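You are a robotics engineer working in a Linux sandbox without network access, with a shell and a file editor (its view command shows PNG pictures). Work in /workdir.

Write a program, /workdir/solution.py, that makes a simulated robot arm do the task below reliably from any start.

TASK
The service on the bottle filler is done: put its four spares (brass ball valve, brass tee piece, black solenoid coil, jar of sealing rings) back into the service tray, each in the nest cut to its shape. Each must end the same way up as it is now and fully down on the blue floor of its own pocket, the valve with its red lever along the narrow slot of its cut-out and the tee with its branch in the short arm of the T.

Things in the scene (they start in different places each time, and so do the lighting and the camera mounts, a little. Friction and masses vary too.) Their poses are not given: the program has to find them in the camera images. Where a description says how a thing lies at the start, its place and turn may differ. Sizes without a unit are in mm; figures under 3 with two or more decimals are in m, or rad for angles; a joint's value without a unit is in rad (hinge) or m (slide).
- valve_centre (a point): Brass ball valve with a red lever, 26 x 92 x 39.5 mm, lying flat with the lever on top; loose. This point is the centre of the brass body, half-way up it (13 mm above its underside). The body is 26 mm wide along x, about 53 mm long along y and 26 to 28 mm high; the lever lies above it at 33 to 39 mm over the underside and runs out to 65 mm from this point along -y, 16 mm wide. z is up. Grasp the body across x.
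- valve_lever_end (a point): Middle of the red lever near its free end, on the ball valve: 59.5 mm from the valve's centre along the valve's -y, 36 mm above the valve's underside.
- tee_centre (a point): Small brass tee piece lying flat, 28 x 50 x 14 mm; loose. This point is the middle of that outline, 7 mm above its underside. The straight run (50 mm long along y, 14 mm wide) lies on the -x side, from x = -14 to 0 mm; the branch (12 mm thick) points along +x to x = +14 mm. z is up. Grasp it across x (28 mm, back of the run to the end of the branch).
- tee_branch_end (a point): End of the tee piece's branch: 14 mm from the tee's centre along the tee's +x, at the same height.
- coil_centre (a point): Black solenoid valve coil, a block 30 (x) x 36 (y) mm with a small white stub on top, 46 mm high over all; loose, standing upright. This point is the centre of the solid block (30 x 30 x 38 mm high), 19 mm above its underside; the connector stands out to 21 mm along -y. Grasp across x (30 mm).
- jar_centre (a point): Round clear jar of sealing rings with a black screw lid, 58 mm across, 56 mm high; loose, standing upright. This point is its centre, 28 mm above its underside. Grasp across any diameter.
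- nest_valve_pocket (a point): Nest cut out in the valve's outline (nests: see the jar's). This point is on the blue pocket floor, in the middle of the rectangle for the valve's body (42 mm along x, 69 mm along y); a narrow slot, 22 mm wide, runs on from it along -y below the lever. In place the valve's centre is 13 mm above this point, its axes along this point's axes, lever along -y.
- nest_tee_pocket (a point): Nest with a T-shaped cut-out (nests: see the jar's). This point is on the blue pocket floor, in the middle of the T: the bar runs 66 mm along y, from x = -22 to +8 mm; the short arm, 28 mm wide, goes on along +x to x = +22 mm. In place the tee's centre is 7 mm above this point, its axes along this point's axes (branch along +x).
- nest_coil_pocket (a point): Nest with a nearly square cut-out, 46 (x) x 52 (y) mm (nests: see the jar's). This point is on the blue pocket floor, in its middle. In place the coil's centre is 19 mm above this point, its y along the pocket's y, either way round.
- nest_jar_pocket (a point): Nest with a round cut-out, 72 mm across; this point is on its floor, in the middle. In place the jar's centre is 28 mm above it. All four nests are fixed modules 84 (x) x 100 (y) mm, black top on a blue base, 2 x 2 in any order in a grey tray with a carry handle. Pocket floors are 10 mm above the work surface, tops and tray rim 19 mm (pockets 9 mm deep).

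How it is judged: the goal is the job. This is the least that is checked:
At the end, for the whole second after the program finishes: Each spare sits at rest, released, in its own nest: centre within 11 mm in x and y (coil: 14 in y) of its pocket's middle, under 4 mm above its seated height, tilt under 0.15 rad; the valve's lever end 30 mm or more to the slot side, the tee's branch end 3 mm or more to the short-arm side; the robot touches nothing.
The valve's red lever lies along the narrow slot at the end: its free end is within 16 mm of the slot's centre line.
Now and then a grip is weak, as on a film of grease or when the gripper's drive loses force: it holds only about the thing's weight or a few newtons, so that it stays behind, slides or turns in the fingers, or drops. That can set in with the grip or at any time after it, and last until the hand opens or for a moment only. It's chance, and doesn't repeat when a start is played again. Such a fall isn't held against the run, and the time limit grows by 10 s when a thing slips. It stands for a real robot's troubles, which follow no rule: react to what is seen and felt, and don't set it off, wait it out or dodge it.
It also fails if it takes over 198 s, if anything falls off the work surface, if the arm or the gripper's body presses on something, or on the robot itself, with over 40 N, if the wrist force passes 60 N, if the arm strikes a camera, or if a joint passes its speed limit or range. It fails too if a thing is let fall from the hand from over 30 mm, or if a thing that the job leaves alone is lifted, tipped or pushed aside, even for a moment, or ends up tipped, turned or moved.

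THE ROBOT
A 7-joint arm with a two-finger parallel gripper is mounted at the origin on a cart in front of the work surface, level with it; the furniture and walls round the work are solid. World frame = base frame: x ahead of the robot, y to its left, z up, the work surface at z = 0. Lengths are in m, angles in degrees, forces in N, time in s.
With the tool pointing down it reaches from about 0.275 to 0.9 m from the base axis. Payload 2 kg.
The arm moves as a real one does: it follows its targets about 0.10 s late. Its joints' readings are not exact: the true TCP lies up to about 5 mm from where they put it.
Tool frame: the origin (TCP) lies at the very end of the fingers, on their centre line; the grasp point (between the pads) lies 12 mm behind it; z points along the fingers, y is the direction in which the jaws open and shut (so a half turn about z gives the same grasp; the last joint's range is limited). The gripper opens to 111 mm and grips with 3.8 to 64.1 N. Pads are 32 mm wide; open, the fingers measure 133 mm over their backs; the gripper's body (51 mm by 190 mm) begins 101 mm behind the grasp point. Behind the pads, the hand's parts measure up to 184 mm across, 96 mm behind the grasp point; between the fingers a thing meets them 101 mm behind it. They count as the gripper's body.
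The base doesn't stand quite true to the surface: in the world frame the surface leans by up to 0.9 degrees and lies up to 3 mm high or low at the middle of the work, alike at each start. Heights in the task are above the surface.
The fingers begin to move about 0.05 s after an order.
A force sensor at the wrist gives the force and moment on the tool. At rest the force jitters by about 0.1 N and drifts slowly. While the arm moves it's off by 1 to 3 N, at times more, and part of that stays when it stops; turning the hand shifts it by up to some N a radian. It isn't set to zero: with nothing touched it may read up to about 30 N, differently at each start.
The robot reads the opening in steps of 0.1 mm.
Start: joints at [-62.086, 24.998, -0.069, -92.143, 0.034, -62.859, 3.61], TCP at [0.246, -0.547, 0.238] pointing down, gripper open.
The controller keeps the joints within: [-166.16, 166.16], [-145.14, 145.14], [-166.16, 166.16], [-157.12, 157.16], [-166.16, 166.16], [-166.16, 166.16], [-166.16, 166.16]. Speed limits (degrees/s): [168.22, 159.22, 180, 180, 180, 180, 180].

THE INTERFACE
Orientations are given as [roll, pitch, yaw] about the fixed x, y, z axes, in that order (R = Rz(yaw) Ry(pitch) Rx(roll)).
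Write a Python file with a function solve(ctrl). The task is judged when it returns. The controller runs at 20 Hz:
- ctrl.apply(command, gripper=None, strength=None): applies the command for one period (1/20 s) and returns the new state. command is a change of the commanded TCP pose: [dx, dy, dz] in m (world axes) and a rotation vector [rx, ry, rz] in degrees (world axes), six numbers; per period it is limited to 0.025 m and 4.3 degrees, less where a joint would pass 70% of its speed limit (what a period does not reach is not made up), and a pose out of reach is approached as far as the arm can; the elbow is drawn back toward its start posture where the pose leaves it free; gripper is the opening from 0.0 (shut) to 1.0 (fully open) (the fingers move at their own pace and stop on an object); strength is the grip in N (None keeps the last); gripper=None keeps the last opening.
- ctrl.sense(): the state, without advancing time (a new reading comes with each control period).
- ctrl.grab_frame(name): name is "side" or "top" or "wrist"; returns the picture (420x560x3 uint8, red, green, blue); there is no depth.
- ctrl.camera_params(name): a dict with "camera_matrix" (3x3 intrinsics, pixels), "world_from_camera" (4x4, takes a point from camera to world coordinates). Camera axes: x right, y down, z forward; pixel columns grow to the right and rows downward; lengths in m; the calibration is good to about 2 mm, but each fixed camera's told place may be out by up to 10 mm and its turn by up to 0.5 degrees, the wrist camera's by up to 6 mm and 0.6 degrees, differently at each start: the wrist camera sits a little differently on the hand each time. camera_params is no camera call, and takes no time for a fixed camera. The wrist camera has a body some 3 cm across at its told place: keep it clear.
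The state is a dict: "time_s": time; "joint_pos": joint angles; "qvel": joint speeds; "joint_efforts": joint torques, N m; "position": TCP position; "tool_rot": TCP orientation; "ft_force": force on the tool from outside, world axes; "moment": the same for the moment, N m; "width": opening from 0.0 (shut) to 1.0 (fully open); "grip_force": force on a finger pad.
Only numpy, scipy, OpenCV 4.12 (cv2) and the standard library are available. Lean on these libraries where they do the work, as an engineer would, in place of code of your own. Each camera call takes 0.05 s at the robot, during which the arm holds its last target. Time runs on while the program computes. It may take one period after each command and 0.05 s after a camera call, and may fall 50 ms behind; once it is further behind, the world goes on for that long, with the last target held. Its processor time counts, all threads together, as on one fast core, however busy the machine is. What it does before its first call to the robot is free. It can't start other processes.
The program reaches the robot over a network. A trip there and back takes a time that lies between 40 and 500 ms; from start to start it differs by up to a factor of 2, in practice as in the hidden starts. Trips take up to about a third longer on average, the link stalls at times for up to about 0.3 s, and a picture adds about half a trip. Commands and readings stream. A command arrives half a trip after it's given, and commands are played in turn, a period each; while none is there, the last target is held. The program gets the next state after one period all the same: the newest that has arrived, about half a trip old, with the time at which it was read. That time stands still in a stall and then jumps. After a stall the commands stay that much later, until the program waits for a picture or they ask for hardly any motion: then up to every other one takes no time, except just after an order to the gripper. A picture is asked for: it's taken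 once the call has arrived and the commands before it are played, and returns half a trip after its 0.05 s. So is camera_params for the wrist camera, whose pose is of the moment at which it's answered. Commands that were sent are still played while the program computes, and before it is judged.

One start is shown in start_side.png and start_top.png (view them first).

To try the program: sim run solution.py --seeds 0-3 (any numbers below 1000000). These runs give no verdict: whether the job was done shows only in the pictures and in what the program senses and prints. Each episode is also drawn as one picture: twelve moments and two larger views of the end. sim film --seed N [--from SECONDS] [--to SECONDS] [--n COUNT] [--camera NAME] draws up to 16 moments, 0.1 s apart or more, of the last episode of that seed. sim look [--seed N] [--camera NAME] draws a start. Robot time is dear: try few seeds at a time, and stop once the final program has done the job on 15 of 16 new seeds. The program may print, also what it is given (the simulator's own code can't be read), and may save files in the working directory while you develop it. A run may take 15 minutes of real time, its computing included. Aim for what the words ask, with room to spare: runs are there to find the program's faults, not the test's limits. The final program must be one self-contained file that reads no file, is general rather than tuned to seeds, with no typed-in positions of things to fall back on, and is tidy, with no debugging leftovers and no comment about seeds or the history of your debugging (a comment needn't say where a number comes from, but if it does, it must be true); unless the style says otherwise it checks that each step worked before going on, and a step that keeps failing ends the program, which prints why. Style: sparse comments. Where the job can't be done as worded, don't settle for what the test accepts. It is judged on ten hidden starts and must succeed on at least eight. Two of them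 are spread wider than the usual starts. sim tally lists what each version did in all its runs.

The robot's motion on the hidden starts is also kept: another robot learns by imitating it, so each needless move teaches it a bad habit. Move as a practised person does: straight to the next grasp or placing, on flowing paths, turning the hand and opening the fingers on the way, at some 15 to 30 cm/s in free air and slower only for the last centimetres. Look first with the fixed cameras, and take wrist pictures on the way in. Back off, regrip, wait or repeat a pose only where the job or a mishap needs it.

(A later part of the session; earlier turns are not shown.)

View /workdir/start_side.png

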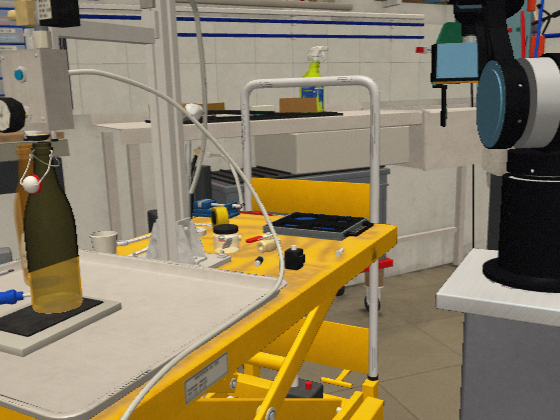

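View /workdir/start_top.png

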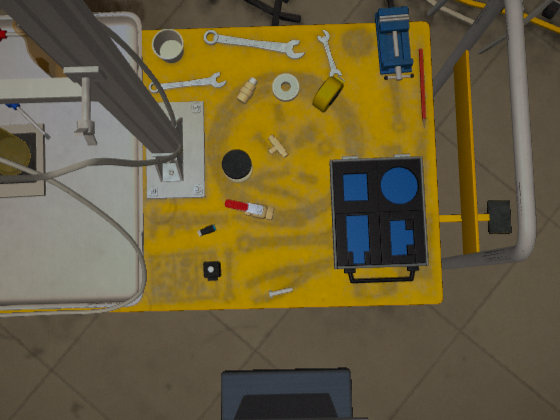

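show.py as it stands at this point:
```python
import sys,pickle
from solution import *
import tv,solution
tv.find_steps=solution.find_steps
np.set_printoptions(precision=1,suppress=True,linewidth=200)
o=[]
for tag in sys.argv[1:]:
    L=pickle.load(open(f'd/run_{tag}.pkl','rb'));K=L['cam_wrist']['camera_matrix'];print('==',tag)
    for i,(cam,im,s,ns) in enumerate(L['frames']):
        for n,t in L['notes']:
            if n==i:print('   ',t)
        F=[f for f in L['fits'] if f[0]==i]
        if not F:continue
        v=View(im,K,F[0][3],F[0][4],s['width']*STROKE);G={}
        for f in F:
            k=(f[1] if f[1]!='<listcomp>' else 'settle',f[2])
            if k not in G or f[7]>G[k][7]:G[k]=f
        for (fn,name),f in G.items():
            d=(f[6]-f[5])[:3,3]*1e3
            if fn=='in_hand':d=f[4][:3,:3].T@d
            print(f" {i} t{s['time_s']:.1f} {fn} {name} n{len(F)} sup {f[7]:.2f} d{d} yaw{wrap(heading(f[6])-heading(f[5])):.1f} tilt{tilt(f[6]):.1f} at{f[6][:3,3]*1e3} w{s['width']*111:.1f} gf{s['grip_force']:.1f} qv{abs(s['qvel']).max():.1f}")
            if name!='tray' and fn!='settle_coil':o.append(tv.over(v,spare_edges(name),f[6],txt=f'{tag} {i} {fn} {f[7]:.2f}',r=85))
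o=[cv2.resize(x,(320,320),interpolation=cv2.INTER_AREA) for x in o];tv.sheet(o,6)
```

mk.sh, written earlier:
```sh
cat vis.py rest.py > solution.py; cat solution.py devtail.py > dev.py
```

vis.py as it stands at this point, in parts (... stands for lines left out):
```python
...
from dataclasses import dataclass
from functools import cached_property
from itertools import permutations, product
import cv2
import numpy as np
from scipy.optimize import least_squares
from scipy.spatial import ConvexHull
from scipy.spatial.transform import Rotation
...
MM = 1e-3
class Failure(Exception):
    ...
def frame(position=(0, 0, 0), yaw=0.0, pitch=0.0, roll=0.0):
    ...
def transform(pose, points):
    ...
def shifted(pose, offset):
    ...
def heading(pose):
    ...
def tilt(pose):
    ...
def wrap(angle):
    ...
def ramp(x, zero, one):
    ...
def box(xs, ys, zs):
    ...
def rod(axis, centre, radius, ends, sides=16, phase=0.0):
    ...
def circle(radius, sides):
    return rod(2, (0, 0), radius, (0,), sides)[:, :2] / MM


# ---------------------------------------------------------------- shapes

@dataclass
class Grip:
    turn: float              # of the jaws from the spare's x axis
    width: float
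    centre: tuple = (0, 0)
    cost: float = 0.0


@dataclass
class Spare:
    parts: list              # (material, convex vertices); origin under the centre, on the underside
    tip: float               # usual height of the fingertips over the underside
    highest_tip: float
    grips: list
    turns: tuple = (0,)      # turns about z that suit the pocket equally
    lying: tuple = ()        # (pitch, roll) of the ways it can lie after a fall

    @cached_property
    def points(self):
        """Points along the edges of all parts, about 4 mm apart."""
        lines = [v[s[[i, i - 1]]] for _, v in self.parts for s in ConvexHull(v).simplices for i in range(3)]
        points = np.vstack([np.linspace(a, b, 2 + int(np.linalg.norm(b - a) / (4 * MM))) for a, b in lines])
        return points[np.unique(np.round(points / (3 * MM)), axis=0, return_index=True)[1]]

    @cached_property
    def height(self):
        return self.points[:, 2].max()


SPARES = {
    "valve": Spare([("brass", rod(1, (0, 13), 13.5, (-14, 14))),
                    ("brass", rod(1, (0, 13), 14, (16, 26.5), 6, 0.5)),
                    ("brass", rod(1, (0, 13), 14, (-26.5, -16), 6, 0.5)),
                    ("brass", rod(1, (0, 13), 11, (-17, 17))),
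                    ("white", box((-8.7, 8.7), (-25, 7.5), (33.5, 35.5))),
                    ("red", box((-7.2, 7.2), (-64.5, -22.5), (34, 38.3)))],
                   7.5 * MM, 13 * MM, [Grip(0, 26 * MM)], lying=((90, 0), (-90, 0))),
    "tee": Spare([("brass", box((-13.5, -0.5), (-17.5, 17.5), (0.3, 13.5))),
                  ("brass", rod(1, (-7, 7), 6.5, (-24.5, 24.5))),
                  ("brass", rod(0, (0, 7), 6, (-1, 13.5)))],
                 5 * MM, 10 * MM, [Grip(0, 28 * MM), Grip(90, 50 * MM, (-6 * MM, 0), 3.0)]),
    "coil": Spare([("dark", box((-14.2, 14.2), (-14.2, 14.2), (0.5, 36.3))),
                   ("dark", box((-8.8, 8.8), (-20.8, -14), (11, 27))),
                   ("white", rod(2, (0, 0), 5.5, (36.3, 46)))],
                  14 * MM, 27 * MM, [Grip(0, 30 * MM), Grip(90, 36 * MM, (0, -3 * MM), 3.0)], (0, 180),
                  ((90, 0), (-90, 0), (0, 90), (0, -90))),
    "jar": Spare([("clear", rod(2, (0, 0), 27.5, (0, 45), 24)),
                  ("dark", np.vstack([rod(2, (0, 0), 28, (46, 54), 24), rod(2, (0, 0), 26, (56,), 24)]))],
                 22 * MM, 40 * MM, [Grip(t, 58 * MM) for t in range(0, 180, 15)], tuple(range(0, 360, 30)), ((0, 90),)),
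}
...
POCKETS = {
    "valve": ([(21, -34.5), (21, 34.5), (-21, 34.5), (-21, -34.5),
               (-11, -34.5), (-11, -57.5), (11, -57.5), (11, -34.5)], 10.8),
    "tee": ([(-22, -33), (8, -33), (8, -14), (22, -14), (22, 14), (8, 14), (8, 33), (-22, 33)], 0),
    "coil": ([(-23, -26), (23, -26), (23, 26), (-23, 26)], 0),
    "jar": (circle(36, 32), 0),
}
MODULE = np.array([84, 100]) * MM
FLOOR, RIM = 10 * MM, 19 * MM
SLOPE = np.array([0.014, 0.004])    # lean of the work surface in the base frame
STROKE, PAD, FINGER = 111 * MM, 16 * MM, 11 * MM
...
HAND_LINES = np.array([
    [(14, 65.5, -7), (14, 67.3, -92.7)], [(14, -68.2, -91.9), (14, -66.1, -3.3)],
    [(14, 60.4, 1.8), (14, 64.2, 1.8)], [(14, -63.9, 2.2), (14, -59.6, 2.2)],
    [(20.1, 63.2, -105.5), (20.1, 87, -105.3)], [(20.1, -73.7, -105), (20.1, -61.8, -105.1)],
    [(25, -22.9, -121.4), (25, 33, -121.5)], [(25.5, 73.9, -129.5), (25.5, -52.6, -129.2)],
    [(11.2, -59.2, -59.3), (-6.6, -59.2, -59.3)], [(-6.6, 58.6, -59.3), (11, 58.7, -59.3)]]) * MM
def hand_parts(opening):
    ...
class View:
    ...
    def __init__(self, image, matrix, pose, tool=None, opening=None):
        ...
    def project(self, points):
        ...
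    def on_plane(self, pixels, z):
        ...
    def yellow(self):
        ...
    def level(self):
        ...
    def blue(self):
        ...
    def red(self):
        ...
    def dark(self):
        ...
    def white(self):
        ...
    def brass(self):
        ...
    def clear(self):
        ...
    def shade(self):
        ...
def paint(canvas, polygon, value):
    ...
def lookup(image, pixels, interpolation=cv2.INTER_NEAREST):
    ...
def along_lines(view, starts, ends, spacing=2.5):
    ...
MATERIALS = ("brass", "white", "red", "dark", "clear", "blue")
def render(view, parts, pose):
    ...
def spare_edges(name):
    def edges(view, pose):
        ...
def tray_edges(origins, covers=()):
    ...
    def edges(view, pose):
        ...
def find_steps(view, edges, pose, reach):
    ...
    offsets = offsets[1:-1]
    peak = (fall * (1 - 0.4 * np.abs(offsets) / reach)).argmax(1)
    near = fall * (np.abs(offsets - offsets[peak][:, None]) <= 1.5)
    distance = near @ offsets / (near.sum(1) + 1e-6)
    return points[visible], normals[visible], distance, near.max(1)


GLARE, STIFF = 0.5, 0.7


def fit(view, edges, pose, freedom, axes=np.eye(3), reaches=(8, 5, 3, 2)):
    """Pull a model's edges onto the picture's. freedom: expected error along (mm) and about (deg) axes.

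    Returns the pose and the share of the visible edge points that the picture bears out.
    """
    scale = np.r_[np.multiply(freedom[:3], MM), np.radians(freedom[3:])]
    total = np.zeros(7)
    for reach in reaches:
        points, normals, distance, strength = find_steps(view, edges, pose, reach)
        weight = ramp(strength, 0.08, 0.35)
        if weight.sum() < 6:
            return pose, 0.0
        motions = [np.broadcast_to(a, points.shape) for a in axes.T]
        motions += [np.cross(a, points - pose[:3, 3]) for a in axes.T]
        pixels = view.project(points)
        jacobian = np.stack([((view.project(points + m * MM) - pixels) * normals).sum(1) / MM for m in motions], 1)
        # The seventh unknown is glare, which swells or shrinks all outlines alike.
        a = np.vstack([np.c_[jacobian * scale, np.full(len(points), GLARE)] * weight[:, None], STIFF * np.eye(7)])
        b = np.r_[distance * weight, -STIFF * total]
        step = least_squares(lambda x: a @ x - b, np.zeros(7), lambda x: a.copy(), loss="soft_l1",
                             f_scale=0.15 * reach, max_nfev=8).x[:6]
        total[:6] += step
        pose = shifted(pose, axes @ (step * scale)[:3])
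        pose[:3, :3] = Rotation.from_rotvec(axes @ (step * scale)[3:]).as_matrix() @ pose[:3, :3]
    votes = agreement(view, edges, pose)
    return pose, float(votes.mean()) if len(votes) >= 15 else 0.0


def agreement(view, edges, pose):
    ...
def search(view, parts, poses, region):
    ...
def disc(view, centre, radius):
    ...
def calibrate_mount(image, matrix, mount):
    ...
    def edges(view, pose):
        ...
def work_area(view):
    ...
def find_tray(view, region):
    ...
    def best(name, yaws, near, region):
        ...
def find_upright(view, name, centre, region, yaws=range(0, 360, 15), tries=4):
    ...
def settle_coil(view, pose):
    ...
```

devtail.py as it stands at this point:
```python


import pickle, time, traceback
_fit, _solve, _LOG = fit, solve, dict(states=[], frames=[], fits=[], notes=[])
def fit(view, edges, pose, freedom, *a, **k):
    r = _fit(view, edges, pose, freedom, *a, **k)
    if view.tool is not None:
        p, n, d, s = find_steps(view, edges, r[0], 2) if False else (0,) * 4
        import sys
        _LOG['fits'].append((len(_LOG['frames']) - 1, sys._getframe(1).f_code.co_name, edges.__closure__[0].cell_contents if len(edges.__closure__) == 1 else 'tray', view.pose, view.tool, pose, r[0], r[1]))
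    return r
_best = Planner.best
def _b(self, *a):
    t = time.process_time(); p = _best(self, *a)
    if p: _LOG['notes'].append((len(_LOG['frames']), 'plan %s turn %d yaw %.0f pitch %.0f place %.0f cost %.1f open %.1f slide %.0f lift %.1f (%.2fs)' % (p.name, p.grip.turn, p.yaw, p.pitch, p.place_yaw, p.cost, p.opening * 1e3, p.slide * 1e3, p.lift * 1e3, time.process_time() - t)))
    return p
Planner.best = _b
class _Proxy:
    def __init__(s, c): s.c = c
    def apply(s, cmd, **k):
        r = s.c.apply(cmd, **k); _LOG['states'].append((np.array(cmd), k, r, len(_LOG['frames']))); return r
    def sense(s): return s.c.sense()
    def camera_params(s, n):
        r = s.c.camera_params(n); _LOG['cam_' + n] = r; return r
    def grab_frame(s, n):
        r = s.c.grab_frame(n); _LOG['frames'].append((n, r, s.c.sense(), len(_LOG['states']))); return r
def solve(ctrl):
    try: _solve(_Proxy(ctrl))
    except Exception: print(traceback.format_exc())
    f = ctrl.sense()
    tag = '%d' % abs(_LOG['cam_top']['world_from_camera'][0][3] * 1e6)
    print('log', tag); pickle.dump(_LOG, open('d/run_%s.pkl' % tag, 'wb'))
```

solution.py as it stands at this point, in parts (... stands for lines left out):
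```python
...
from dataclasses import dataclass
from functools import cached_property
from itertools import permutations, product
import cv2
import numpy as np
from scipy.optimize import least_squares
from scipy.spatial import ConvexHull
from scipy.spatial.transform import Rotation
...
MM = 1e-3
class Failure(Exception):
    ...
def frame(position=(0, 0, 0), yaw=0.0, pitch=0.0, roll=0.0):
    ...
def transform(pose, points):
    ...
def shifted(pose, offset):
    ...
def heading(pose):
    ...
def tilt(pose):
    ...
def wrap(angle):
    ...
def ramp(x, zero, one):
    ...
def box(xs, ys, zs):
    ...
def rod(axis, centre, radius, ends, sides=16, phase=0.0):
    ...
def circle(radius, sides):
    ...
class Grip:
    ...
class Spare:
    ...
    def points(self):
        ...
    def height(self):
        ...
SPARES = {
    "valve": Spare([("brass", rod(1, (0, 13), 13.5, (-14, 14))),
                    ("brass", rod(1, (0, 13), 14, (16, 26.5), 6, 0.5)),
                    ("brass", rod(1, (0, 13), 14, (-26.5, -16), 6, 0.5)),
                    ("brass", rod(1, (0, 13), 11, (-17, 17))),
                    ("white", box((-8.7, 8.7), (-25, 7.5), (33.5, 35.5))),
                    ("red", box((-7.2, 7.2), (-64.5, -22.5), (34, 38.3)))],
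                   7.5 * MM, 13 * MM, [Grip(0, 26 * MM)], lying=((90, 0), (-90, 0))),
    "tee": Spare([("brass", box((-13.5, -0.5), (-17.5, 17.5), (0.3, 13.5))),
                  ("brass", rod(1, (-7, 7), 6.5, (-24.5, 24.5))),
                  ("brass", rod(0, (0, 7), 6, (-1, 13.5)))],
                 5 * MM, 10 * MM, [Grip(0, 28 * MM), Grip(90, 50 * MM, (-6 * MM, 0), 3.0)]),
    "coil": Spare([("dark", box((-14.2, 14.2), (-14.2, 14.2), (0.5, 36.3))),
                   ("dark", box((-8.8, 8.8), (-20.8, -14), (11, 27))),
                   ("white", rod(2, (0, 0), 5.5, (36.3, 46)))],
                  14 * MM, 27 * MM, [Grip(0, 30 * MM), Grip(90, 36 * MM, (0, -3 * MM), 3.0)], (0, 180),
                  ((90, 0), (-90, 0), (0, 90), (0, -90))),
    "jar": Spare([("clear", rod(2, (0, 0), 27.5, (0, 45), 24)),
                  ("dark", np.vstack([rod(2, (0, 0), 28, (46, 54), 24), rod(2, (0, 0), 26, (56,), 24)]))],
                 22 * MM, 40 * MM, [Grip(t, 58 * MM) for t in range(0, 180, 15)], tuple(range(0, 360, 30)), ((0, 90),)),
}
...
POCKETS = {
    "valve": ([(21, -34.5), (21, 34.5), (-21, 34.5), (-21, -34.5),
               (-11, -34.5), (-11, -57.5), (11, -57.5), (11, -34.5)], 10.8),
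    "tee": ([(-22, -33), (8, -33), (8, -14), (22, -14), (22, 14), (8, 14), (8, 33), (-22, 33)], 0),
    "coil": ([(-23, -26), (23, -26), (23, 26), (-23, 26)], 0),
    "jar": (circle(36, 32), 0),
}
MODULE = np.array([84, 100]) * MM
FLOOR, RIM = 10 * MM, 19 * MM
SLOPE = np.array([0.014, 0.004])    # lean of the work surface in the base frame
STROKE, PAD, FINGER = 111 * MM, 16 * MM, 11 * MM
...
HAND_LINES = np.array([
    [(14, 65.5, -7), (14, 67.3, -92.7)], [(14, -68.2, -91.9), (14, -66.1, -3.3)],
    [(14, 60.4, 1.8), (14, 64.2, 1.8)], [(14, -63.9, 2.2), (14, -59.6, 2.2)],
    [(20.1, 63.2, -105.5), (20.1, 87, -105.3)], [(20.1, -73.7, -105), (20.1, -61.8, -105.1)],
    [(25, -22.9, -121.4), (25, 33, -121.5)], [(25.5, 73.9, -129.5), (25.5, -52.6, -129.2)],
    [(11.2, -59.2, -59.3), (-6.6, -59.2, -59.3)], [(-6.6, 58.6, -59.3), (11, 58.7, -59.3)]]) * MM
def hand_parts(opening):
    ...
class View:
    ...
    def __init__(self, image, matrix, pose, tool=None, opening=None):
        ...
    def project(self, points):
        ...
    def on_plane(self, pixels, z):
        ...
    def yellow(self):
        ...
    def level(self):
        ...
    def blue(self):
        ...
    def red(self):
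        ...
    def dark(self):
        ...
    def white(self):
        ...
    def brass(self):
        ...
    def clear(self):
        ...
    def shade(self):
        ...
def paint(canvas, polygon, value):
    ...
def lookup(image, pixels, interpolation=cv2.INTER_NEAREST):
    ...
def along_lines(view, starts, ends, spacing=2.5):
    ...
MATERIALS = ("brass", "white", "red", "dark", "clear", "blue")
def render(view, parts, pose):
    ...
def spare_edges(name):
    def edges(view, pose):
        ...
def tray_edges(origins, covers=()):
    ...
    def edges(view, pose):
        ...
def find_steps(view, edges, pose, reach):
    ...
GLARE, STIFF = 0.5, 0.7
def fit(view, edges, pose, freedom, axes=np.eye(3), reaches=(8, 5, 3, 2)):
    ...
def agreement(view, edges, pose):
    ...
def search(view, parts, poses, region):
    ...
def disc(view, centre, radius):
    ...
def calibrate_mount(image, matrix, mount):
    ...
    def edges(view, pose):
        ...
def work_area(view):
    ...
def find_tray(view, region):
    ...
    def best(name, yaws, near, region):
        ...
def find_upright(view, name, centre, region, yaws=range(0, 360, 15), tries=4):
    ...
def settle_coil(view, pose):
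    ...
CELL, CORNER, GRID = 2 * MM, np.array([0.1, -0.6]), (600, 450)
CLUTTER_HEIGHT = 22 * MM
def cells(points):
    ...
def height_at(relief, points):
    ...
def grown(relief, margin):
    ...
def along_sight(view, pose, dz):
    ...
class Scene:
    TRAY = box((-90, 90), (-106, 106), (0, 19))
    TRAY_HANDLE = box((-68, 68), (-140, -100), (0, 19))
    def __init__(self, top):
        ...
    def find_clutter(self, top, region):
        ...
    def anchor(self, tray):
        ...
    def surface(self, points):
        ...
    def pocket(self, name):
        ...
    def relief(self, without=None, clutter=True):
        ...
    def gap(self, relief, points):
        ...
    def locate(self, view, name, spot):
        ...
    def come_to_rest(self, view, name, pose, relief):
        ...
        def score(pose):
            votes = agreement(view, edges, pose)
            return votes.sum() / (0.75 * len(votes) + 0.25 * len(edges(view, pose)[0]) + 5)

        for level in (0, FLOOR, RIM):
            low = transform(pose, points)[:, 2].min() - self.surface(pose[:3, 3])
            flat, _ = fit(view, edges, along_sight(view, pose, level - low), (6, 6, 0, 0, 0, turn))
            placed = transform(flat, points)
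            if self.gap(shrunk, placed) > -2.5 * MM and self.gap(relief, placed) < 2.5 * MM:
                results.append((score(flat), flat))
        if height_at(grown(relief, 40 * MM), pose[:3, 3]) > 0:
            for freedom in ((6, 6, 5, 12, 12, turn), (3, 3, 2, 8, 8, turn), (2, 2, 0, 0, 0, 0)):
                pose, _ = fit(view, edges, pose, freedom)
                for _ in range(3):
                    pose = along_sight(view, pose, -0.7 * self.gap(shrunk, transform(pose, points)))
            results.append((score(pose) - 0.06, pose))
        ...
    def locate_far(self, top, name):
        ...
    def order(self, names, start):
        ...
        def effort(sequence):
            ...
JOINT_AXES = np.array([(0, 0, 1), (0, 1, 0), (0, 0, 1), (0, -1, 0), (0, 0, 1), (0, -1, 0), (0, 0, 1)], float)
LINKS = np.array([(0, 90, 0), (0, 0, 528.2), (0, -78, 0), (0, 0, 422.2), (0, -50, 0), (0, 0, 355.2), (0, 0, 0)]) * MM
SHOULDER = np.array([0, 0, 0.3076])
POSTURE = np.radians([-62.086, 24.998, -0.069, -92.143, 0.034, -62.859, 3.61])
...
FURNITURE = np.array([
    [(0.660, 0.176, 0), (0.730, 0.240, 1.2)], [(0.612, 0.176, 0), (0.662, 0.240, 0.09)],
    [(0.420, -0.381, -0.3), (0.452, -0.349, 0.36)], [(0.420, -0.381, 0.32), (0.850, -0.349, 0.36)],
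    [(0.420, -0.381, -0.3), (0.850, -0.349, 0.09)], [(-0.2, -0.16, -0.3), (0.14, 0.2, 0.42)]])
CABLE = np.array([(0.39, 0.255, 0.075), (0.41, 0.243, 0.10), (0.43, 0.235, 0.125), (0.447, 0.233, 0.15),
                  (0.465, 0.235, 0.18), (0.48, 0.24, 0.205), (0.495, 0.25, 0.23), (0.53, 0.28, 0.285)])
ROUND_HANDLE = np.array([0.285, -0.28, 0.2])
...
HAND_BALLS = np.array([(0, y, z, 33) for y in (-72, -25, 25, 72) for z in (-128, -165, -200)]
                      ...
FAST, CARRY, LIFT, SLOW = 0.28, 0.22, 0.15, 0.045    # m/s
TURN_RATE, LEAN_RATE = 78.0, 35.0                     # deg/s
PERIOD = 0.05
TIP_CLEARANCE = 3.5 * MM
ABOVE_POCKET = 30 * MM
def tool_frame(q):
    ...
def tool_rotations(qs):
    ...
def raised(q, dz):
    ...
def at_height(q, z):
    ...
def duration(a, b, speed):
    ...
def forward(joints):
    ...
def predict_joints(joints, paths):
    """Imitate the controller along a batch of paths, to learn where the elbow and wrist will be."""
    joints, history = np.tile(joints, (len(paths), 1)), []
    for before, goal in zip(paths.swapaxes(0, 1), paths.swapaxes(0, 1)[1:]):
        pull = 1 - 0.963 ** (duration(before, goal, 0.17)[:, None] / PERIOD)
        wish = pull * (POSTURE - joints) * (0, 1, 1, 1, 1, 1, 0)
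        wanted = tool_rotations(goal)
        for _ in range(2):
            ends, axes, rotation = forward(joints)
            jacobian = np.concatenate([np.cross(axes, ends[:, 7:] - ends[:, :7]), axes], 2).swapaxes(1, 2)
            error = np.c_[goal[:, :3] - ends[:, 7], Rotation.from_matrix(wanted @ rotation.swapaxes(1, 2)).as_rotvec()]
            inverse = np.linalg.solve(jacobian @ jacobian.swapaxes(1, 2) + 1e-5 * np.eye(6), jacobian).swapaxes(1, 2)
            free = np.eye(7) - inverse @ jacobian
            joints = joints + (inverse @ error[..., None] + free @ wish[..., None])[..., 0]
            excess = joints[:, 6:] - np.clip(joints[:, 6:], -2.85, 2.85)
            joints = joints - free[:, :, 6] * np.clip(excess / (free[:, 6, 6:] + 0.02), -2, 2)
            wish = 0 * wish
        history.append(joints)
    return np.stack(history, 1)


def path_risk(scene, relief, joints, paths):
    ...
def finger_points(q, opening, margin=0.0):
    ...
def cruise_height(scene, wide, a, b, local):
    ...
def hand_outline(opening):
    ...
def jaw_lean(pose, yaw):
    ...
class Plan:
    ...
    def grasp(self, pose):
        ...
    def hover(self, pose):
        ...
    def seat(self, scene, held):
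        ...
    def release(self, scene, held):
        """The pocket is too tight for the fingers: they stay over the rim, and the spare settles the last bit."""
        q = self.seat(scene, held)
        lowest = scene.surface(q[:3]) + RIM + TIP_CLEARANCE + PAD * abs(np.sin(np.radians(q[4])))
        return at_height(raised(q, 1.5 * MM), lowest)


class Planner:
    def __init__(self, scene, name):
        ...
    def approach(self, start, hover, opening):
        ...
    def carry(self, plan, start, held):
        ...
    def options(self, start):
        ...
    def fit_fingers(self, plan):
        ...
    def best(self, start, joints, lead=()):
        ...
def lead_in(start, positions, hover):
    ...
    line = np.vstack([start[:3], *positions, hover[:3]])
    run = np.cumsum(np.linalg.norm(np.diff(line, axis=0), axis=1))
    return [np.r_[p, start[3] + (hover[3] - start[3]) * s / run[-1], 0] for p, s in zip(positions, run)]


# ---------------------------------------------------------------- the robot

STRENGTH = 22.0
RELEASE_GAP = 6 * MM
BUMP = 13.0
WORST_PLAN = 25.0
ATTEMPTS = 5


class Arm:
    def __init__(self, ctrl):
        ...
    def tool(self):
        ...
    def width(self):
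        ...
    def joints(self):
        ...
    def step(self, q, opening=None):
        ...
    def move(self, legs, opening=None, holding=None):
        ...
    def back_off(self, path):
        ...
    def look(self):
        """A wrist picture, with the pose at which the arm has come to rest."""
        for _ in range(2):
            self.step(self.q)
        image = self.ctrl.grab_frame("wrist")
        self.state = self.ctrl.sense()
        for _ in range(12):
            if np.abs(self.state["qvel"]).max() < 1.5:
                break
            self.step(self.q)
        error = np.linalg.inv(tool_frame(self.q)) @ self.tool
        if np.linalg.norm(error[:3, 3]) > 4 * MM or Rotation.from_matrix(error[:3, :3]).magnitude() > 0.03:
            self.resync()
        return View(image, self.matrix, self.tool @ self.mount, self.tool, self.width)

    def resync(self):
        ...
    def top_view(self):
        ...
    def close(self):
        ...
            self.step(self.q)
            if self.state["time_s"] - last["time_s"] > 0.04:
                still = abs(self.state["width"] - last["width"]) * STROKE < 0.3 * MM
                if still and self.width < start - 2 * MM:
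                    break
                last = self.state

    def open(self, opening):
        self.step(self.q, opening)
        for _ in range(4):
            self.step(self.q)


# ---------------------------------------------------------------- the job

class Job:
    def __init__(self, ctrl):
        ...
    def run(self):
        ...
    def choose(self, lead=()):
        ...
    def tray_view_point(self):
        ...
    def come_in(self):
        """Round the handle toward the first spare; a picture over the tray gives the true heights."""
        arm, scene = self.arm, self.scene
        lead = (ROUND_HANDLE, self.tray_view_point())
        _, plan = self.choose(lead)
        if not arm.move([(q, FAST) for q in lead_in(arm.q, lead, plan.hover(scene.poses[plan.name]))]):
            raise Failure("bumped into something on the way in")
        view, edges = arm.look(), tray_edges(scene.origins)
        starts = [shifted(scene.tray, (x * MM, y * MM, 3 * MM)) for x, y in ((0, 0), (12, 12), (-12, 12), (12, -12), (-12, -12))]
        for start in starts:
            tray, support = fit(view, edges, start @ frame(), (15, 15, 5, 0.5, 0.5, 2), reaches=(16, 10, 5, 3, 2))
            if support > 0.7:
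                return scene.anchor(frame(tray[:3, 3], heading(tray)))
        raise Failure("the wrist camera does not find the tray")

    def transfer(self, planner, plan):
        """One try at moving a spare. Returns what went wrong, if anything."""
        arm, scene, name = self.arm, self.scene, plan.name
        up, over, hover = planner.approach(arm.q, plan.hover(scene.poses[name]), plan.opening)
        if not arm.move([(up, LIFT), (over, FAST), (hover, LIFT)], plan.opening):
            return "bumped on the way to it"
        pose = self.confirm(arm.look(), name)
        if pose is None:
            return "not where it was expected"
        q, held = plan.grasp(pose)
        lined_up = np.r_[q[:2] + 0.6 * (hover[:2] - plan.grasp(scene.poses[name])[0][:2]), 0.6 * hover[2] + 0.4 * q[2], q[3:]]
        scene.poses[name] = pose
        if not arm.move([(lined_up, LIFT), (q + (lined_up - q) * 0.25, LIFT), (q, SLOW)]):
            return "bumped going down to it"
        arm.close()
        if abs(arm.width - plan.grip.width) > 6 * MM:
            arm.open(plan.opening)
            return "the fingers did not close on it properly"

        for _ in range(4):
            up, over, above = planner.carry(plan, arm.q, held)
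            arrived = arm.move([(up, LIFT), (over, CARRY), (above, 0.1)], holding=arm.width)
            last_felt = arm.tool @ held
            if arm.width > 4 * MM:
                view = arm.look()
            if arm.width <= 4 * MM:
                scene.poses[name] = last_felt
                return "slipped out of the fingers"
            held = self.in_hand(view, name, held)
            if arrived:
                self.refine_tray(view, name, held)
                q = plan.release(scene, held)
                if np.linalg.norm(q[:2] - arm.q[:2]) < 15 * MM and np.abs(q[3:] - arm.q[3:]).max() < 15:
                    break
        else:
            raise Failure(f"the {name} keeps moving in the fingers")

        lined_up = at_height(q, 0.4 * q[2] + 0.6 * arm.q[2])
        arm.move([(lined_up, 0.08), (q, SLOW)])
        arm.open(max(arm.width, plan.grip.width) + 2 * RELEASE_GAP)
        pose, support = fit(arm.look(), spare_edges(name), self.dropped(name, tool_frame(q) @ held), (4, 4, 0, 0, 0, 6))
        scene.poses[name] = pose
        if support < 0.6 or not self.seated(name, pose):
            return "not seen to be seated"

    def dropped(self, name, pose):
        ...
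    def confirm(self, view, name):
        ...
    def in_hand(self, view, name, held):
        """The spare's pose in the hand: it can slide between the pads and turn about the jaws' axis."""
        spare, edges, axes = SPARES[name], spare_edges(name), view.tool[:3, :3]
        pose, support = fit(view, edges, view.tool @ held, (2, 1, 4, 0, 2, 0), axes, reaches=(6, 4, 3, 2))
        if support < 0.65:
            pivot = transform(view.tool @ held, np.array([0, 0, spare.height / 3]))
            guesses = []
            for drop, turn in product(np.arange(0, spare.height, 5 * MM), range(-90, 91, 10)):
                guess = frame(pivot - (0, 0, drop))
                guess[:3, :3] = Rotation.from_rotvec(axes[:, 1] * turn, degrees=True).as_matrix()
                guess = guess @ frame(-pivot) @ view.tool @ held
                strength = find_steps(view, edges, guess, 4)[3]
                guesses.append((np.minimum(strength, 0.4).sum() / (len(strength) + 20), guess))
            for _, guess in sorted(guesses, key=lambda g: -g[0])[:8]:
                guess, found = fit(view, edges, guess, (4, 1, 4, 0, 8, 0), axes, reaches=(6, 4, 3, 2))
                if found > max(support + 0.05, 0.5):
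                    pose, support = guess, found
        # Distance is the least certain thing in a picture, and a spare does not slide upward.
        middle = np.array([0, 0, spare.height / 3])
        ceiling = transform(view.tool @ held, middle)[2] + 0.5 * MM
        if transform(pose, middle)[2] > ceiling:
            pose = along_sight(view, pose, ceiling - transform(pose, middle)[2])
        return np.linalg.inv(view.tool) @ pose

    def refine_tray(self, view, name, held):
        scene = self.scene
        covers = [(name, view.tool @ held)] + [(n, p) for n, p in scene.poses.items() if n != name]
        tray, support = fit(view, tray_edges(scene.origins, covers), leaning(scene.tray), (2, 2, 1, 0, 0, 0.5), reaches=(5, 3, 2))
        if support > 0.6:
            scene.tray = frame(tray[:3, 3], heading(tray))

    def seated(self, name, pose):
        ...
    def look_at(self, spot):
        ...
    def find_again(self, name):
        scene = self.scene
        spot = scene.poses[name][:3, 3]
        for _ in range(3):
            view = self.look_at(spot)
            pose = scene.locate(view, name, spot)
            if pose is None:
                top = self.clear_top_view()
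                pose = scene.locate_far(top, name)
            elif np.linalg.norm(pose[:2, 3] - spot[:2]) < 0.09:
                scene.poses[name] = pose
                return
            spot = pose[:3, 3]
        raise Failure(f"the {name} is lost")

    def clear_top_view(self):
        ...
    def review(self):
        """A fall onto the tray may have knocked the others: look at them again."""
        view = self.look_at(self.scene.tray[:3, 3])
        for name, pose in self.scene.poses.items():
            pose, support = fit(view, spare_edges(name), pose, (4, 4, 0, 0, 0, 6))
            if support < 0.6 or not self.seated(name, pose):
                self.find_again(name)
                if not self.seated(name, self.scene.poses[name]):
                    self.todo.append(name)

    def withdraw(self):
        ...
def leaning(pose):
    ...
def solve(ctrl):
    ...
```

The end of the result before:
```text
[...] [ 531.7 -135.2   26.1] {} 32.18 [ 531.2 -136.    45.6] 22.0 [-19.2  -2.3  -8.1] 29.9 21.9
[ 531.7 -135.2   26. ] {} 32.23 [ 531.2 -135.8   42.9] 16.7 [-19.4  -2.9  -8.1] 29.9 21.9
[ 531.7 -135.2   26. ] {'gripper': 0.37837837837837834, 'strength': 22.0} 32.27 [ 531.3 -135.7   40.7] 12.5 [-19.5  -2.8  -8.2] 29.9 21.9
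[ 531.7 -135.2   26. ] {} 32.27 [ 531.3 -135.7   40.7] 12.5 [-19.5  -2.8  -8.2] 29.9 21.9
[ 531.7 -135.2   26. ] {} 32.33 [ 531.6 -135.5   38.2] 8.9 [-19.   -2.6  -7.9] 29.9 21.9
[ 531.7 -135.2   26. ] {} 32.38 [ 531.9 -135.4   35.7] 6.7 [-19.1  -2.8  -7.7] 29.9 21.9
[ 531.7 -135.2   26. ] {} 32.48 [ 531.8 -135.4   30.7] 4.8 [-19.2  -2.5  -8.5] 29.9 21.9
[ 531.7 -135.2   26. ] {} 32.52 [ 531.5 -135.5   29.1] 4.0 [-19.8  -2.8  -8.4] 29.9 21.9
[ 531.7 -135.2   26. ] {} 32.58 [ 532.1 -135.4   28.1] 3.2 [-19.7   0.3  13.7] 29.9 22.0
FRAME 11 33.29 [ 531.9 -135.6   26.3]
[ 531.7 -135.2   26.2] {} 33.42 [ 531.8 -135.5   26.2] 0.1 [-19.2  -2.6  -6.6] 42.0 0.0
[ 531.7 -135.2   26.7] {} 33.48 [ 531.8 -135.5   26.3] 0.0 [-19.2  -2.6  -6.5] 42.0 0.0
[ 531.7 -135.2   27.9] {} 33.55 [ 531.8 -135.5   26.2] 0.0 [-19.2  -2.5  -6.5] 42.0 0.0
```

```bash
cd /workdir; python3 - <<'E'
s=open('vis.py').read()
a=s.index('    "valve": Spare(');b=s.index('                   7.5 * MM, 13')
s=s[:a]+'''    "valve": Spare([("brass", rod(1, (0, 13.7), 13, (-11, 11))),
                    ("brass", rod(1, (0, 13.7), 14, (16, 26.5), 6, 0.5)),
                    ("brass", rod(1, (0, 13.7), 14, (-25.5, -16), 6, 0.5)),
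                    ("brass", rod(1, (0, 13.7), 10.8, (-17, 17))),
                    ("white", box((-8.9, 8.9), (-25, 6.5), (33.5, 35.5))),
                    ("red", box((-7.2, 7.2), (-63.7, -22.5), (34.5, 39.2)))],
'''+s[b:]
s=s.replace("(-17.5, 17.5), (0.3, 13.5)","(-16.5, 16.5), (0.3, 13.5)").replace("6.5, (-24.5, 24.5)","6.7, (-24.5, 24.5)").replace("6, (-1, 13.5)","6, (-1, 14)")
s=s.replace("box((-14.2, 14.2), (-14.2, 14.2), (0.5, 36.3))","box((-14.5, 14.5), (-13.9, 13.9), (0, 37.3))").replace("(-20.8, -14), (11, 27)","(-20.8, -13), (11.5, 27)").replace("(36.3, 46)","(37.3, 46.5)")
s=s.replace("GLARE, STIFF = 0.5, 0.7\n\n\n","").replace("np.full(len(points), GLARE)","np.full(len(points), 0.3)").replace("STIFF","0.7")
open('vis.py','w').write(s)
s=open('rest.py').read()
s=s.replace('''(2, 2, 1, 0, 0, 0.5), reaches=(5, 3, 2))
        if support > 0.6:
            scene.tray = frame(tray[:3, 3], heading(tray))''','''(2, 2, 2, 0, 0, 0.5), reaches=(5, 3, 2))
        if support > 0.6:
            scene.tray = shifted(scene.tray, (tray - scene.tray)[:3, 3] * (0.5, 0.5, 0))''')
s=s.replace('''        for _ in range(2):
            self.step(self.q)
        image''','''        for _ in range(3):
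            self.step(self.q)
        image''')
s=s.replace('''    def open(self, opening):
        self.step(self.q, opening)
        for _ in range(4):
            self.step(self.q)
''','''    def open(self, opening):
        """Ease the grip first, so that the pads guide the spare as it settles."""
        for width in (self.width + 1.5 * MM, None, None, opening, None):
            self.step(self.q, width)
''')
s=s.replace("(2, 1, 4, 0, 2, 0), axes, reaches=(6, 4, 3, 2))","(1.5, 1, 3, 0, 1.5, 0), axes, reaches=(4, 3, 2, 2))")
s=s.replace("if support < 0.6 or not self.seated(name, pose):\n            return","if support < 0.5 or not self.seated(name, pose):\n            return")
s=s.replace("start @ frame(), ","start, ").replace("STRENGTH = 22.0","STRENGTH = 20.0")
s=s.replace("shifted(scene.tray, (x * MM, y * MM, 3 * MM))","leaning(shifted(scene.tray, (x * MM, y * MM, 3 * MM)))")
s=s.replace("raised(q, 1.5 * MM), lowest","raised(q, 2 * MM), lowest")
open('rest.py','w').write(s)
s=open('devtail.py').read()
s=s.replace("        r = s.c.apply(cmd, **k);","""        if k.get('gripper') == 0.0: s.n = getattr(s, 'n', 0) + 1; s.d = 0.0; s.armed = True
        if getattr(s, 'armed', False):
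            s.d += np.linalg.norm(cmd[:3])
            if k.get('gripper'): s.armed = False
            elif s.n in INJECT and s.d > INJECT[s.n]:
                s.armed = False; s.t = 0; k = dict(gripper=s.c.sense()['width'] + 0.05); print('inject drop', s.n)
        elif getattr(s, 't', 99) < 5:
            s.t += 1
            if s.t == 4: k = dict(gripper=0.0)
        r = s.c.apply(cmd, **k);""")
s=s.replace("import pickle, time, traceback","import pickle, time, traceback\nINJECT = {}")
open('devtail.py','w').write(s)
E
sh mk.sh; sed 's/^INJECT = {}/INJECT = {1:0.09,3:0.012,5:0.16,7:0.12}/' dev.py > inj.py;  sim run inj.py --seeds 6-8 | tee out.txt; python3 show.py $(awk '/ log /{print $2}' out.txt) | grep -v -e settle_coil -e refine_tray
```

```text
seed 6: ran (64.54 s, 6.28 s of it while the program computed)
  peaks (forces smoothed over 0.04 s; joint_speed as a share of its limit): {'wrist_N': 9.24, 'joint_speed': 0.32}
  printed:
    inject drop 1
    tee: slipped out of the fingers
    tee: in its nest
    inject drop 3
    coil: slipped out of the fingers
    coil: in its nest
    inject drop 5
    valve: slipped out of the fingers
    jar: in its nest
    stopped: no safe grasp for: valve
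    log 369469
seed 7: ran (105.79 s, 11.24 s of it while the program computed)
  peaks (forces smoothed over 0.04 s; joint_speed as a share of its limit): {'wrist_N': 10.5, 'joint_speed': 0.47}
  printed:
    inject drop 1
    jar: slipped out of the fingers
    jar: in its nest
    inject drop 3
    tee: slipped out of the fingers
    tee: in its nest
    inject drop 5
    valve: slipped out of the fingers
    valve: in its nest
    inject drop 7
    coil: slipped out of the fingers
    coil: the fingers did not close on it properly
    coil: the fingers did not close on it properly
    coil: the fingers did not close on it properly
    coil: the fingers did not close on it properly
    stopped: the coil is still not in its nest after 5 tries
    log 386096
seed 8: ran (51.39 s, 3.53 s of it while the program computed)
  peaks (forces smoothed over 0.04 s; joint_speed as a share of its limit): {'wrist_N': 12.33, 'joint_speed': 0.47}
  printed:
    inject drop 1
    jar: in its nest
    coil: in its nest
    inject drop 3
    tee: slipped out of the fingers
    tee: in its nest
    inject drop 5
    valve: slipped out of the fingers
    stopped: no safe grasp for: valve
    log 363567
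seed 6 drawn, picture: /workdir/pics/film_13_6.png
seed 7 drawn, picture: /workdir/pics/film_13_7.png
seed 8 drawn, picture: /workdir/pics/film_13_8.png
3 run
== 369469
    plan tee turn 0 yaw 30 pitch 0 place -3 cost 6.7 open 43.0 slide 0 lift 0.0 (0.05s)
 2 t4.8 come_in tray n1 sup 1.00 d[-2.4  0.9 -0.3] yaw-0.4 tilt0.9 at[ 510.2 -191.6    2.7] w111.0 gf0.0 qv0.5
    plan tee turn 0 yaw 29 pitch 0 place -3 cost 4.6 open 43.0 slide 0 lift 0.0 (0.04s)
 3 t6.8 confirm tee n1 sup 0.98 d[ 0.9 -2.5  0. ] yaw-0.2 tilt0.0 at[473.7  92.7   3.4] w43.0 gf0.0 qv0.9
 5 t12.2 come_to_rest tee n12 sup 0.97 d[ 0.1 -0.2  0. ] yaw2.5 tilt0.0 at[456.3   5.9   2.5] w111.0 gf0.0 qv0.1
    plan tee turn 0 yaw 18 pitch 0 place -3 cost 3.4 open 43.0 slide 0 lift 0.0 (0.04s)
 6 t13.9 confirm tee n1 sup 0.99 d[1.5 0.2 0. ] yaw0.0 tilt0.0 at[457.8   6.1   2.5] w43.1 gf0.0 qv0.3
 7 t18.2 in_hand tee n2 sup 0.97 d[-0.4 -0.  -1.1] yaw0.0 tilt0.8 at[ 458.1 -230.4   43. ] w27.6 gf20.0 qv0.3
 8 t20.0 transfer tee n1 sup 0.95 d[ 0.  -2.3  0. ] yaw1.4 tilt0.0 at[ 458.2 -232.6   11.9] w40.0 gf0.0 qv0.2
    plan coil turn 0 yaw 4 pitch 0 place -3 cost 6.2 open 45.0 slide 0 lift 0.0 (0.04s)
 9 t23.1 confirm coil n5 sup 0.97 d[ 1.6 -2.5  0. ] yaw-0.5 tilt0.0 at[432.1 207.6   3.2] w44.9 gf0.0 qv0.2
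 11 t28.0 come_to_rest coil n24 sup 0.98 d[-0.2  0.1  0. ] yaw3.4 tilt0.0 at[426.5 202.8   3.2] w111.0 gf0.0 qv0.2
    plan coil turn 0 yaw 3 pitch 0 place -3 cost 2.6 open 45.0 slide 0 lift 0.0 (0.04s)
 12 t29.9 confirm coil n5 sup 0.96 d[0.1 2.1 0. ] yaw0.3 tilt0.0 at[426.6 204.9   3.2] w45.1 gf0.0 qv0.2
 13 t34.4 in_hand coil n2 sup 0.99 d[-0.5 -0.3  0.5] yaw-0.0 tilt0.6 at[ 462.4 -145.8   42.3] w29.9 gf20.0 qv0.2
 14 t36.3 transfer coil n1 sup 0.99 d[ 0.  -0.7  0. ] yaw-0.1 tilt0.0 at[ 462.8 -147.    12.3] w42.0 gf0.0 qv0.1
    plan valve turn 0 yaw 5 pitch 0 place -183 cost 5.7 open 41.0 slide 0 lift 0.0 (0.05s)
 15 t38.7 confirm valve n1 sup 0.84 d[-0.6 -2.4  0. ] yaw-0.1 tilt0.0 at[612.9  37.8   5.1] w41.0 gf0.0 qv0.3
 17 t45.1 come_to_rest valve n66 sup 0.53 d[ 0.2 -0.8  1.7] yaw-1.0 tilt66.1 at[596.  -60.7  17.3] w111.0 gf0.0 qv0.2
 19 t53.3 come_to_rest valve n69 sup 0.62 d[-4.8  0.1  9.6] yaw13.7 tilt122.0 at[594.8 -61.9  37.2] w111.0 gf0.0 qv0.2
    plan jar turn 0 yaw -91 pitch 0 place -93 cost 1.5 open 73.0 slide 0 lift 0.0 (0.07s)
 20 t57.0 confirm jar n1 sup 0.97 d[0.6 0.1 0. ] yaw0.0 tilt0.0 at[663.2 -36.1   5.5] w73.0 gf0.0 qv0.2
 21 t61.1 in_hand jar n2 sup 0.97 d[-0.6 -0.2  0.1] yaw-0.0 tilt0.6 at[ 563.  -151.3   43.7] w56.6 gf20.0 qv0.2
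 22 t63.0 transfer jar n1 sup 0.89 d[ 0.  -0.5  0. ] yaw0.1 tilt0.0 at[ 562.9 -152.5   13.6] w70.0 gf0.0 qv0.1
== 386096
    plan jar turn 45 yaw -47 pitch 0 place -21 cost 5.1 open 73.0 slide 0 lift 0.0 (0.07s)
 2 t5.1 come_in tray n1 sup 1.00 d[-3.5 -1.8  1.8] yaw-0.5 tilt0.8 at[ 580.6 -177.8    4.8] w111.0 gf0.0 qv0.5
    plan jar turn 45 yaw -48 pitch 0 place -22 cost 3.4 open 73.0 slide 0 lift 0.0 (0.06s)
 3 t7.6 confirm jar n1 sup 1.00 d[ 0.7 -0.2  0. ] yaw0.0 tilt0.0 at[495.6 180.1   5. ] w73.0 gf0.0 qv0.4
 5 t13.1 come_to_rest jar n3 sup 0.93 d[-2.1  4.5  0. ] yaw0.0 tilt0.0 at[489.  157.8   4.8] w111.0 gf0.0 qv0.1
 6 t14.8 come_to_rest jar n3 sup 1.00 d[-1.1  0.7  0. ] yaw0.0 tilt0.0 at[489.1 158.2   4.8] w111.0 gf0.0 qv0.2
    plan jar turn 60 yaw -30 pitch 0 place -37 cost 3.0 open 73.0 slide 0 lift 0.0 (0.10s)
 7 t16.4 confirm jar n1 sup 0.99 d[0.1 2.2 0. ] yaw0.0 tilt0.0 at[489.3 160.3   4.8] w73.0 gf0.0 qv0.2
 8 t21.6 in_hand jar n2 sup 0.97 d[ 0.3 -0.7 -1.3] yaw-0.0 tilt0.3 at[ 626.5 -224.2   46.6] w56.1 gf20.0 qv0.2
 9 t23.6 transfer jar n1 sup 0.91 d[-0.2 -0.5  0. ] yaw-0.4 tilt0.0 at[ 625.2 -225.    15.2] w70.0 gf0.0 qv0.0
    plan tee turn 0 yaw -129 pitch 0 place -7 cost 4.5 open 37.0 slide 0 lift 0.0 (0.08s)
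 10 t26.6 confirm tee n1 sup 0.94 d[1.3 1.5 0. ] yaw0.2 tilt0.0 at[536.9  10.4   4.9] w37.0 gf0.0 qv0.3
 12 t31.4 come_to_rest tee n18 sup 0.98 d[-0.  0.  0.] yaw0.0 tilt4.8 at[531.9   8.9   6.4] w110.9 gf0.0 qv0.1
    plan tee turn 0 yaw -130 pitch 0 place -7 cost 5.0 open 37.0 slide 0 lift 0.0 (0.09s)
 13 t33.4 confirm tee n1 sup 0.91 d[1.4 1.2 0. ] yaw0.1 tilt0.0 at[533.6  10.8   4.5] w37.0 gf0.0 qv0.2
 14 t38.2 in_hand tee n2 sup 0.97 d[ 0.   0.  -1.5] yaw-0.0 tilt0.4 at[ 536.1 -129.6   46.2] w27.6 gf20.0 qv0.2
 15 t40.0 transfer tee n1 sup 0.94 d[-0.8 -5.2  0. ] yaw-0.9 tilt0.0 at[ 534.7 -135.1   14.3] w40.0 gf0.0 qv0.2
    plan valve turn 0 yaw 135 pitch 0 place -7 cost 5.0 open 41.0 slide 0 lift 0.0 (0.04s)
 16 t43.3 confirm valve n1 sup 0.90 d[ 0.5 -0.6  0. ] yaw0.5 tilt0.0 at[447.7  62.1   3.8] w41.0 gf0.0 qv0.8
 18 t49.7 come_to_rest valve n51 sup 0.70 d[ 5.2 -1.   0. ] yaw-15.6 tilt0.0 at[540.8 -32.9   5. ] w111.0 gf0.0 qv0.4
    plan valve turn 0 yaw 74 pitch 0 place -7 cost 2.4 open 41.0 slide 0 lift 0.0 (0.04s)
 19 t53.4 confirm valve n1 sup 0.89 d[0.4 0.  0. ] yaw-0.6 tilt0.0 at[541.1 -32.9   5. ] w41.0 gf0.0 qv0.3
 20 t57.6 in_hand valve n2 sup 0.82 d[-0.1 -0.4  1. ] yaw0.0 tilt0.6 at[ 646.  -142.2   46.2] w25.5 gf19.9 qv0.7
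 21 t59.6 transfer valve n1 sup 0.87 d[-0.3 -0.2  0. ] yaw-0.6 tilt0.0 at[ 645.5 -142.7   15.8] w38.0 gf0.0 qv0.1
    plan coil turn 0 yaw -14 pitch 20 place -7 cost 5.7 open 45.0 slide 0 lift 0.0 (0.06s)
 22 t62.0 confirm coil n5 sup 0.97 d[-0.7 -0.3  0. ] yaw0.4 tilt0.0 at[646.1  66.4   6.7] w44.9 gf0.0 qv0.4
 24 t68.2 come_to_rest coil n78 sup 0.79 d[ -1.4   0.8 -14.8] yaw0.3 tilt90.8 at[601.  -65.1  15.2] w111.0 gf0.0 qv0.1
    plan coil turn 90 yaw -104 pitch 40 place -97 cost 10.9 open 51.0 slide 0 lift 0.0 (0.04s)
 25 t72.0 confirm coil n1 sup 0.63 d[0.4 3.1 0. ] yaw0.7 tilt90.0 at[611.2 -26.1  20.3] w51.0 gf0.0 qv0.4
 26 t76.8 come_to_rest coil n81 sup 0.79 d[20.7 -0.4  0. ] yaw-28.7 tilt90.0 at[608.4 -27.8  20. ] w111.0 gf0.0 qv0.2
    plan coil turn 90 yaw -104 pitch 40 place -97 cost 8.7 open 51.0 slide 0 lift 0.0 (0.04s)
 27 t80.6 confirm coil n1 sup 0.62 d[-0.3  3.6  0. ] yaw1.0 tilt90.0 at[608.1 -24.1  20. ] w51.0 gf0.0 qv0.1
 28 t85.3 come_to_rest coil n108 sup 0.94 d[20.1 -0.7  0. ] yaw-28.0 tilt90.0 at[605.4 -27.5  19.9] w111.0 gf0.0 qv0.4
    plan coil turn 90 yaw -103 pitch 40 place -97 cost 9.8 open 51.0 slide 0 lift 0.0 (0.03s)
 29 t89.4 confirm coil n1 sup 0.82 d[0.2 4.5 0. ] yaw0.4 tilt90.0 at[605.6 -23.   19.9] w51.0 gf0.0 qv0.1
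 30 t94.1 come_to_rest coil n78 sup 0.80 d[-1.2 -0.4  0. ] yaw2.6 tilt90.0 at[608.3 -27.8  20.2] w111.0 gf0.0 qv0.4
    plan coil turn 90 yaw -102 pitch 40 place -97 cost 9.5 open 51.0 slide 0 lift 0.0 (0.04s)
 31 t97.9 confirm coil n1 sup 0.62 d[0.1 4.8 0. ] yaw1.0 tilt90.0 at[608.4 -23.   20.2] w51.0 gf0.0 qv0.2
 32 t102.6 come_to_rest coil n78 sup 0.79 d[ 7.5 -1.1  0. ] yaw-11.8 tilt90.0 at[605.8 -27.3  20.1] w111.0 gf0.0 qv0.5
== 363567
    plan jar turn 60 yaw -31 pitch 0 place -24 cost 3.2 open 73.0 slide 0 lift 0.0 (0.06s)
 2 t4.8 come_in tray n1 sup 1.00 d[-2.4  4.8  1. ] yaw-0.0 tilt0.6 at[ 541.8 -201.7    4. ] w111.0 gf0.0 qv0.8
    plan jar turn 60 yaw -31 pitch 0 place -24 cost 1.3 open 73.0 slide 0 lift 0.0 (0.06s)
 3 t6.4 confirm jar n1 sup 1.00 d[ 0.5 -1.   0. ] yaw0.0 tilt0.0 at[507.2 -53.9   4.1] w73.0 gf0.0 qv0.6
 4 t9.9 in_hand jar n9 sup 0.99 d[-23.6  -0.2  19.7] yaw1.5 tilt0.0 at[ 568.7 -206.1   23.4] w54.6 gf20.0 qv0.4
 5 t12.3 in_hand jar n2 sup 0.97 d[-0.2 -0.  -0.2] yaw-0.0 tilt0.4 at[ 595.2 -235.6   43.1] w54.6 gf20.0 qv0.4
 6 t15.0 transfer jar n1 sup 0.95 d[ 0.2 -0.2  0. ] yaw2.3 tilt0.0 at[ 596.8 -238.    14.7] w70.0 gf0.0 qv0.0
    plan coil turn 0 yaw 4 pitch 0 place 6 cost 6.3 open 45.0 slide 0 lift 0.0 (0.05s)
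 7 t18.2 confirm coil n5 sup 0.97 d[ 1.7 -1.7  0. ] yaw0.3 tilt0.0 at[436.4 181.5   4.1] w44.9 gf0.0 qv0.6
 8 t23.1 in_hand coil n2 sup 0.99 d[-0.1 -0.3  0.8] yaw-0.0 tilt0.5 at[ 497.7 -247.3   42.7] w29.9 gf20.0 qv0.5
 9 t24.9 transfer coil n1 sup 0.95 d[-0.1 -0.4  0. ] yaw-0.1 tilt0.0 at[ 497.  -249.    13.2] w42.0 gf0.0 qv0.1
    plan tee turn 0 yaw 69 pitch 0 place 6 cost 4.6 open 43.0 slide 0 lift 0.0 (0.04s)
 10 t27.7 confirm tee n1 sup 0.99 d[ 1.9 -1.5  0. ] yaw0.0 tilt0.0 at[450.3  68.1   3.8] w43.0 gf0.0 qv0.6
 12 t32.4 come_to_rest tee n12 sup 0.96 d[-0.3 -0.4  0. ] yaw8.5 tilt0.0 at[446.7  66.1   3.5] w111.0 gf0.0 qv0.2
    plan tee turn 0 yaw 68 pitch 0 place 6 cost 1.9 open 43.0 slide 0 lift 0.0 (0.04s)
 13 t34.1 confirm tee n1 sup 0.99 d[1.2 0.5 0. ] yaw0.2 tilt0.0 at[447.9  66.6   3.5] w43.0 gf0.0 qv0.3
 14 t38.2 in_hand tee n2 sup 0.97 d[ 0.2  0.  -0.8] yaw-0.0 tilt0.6 at[ 587.5 -153.4   45.8] w27.6 gf20.0 qv0.4
 15 t40.0 transfer tee n1 sup 0.97 d[ 0.2 -1.4  0. ] yaw-4.1 tilt0.0 at[ 587.3 -155.3   14.9] w40.0 gf0.0 qv0.0
    plan valve turn 0 yaw -63 pitch 0 place 6 cost 2.6 open 41.0 slide 0 lift 0.0 (0.04s)
 16 t42.4 confirm valve n1 sup 0.92 d[-1.  -1.7  0. ] yaw-0.5 tilt0.0 at[661.8 -21.6   6.5] w41.0 gf0.0 qv0.4
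 18 t47.7 come_to_rest valve n72 sup 0.66 d[ 0.4  5.2 17.8] yaw7.3 tilt101.8 at[ 527.9 -131.5   45. ] w108.5 gf0.0 qv0.3
```

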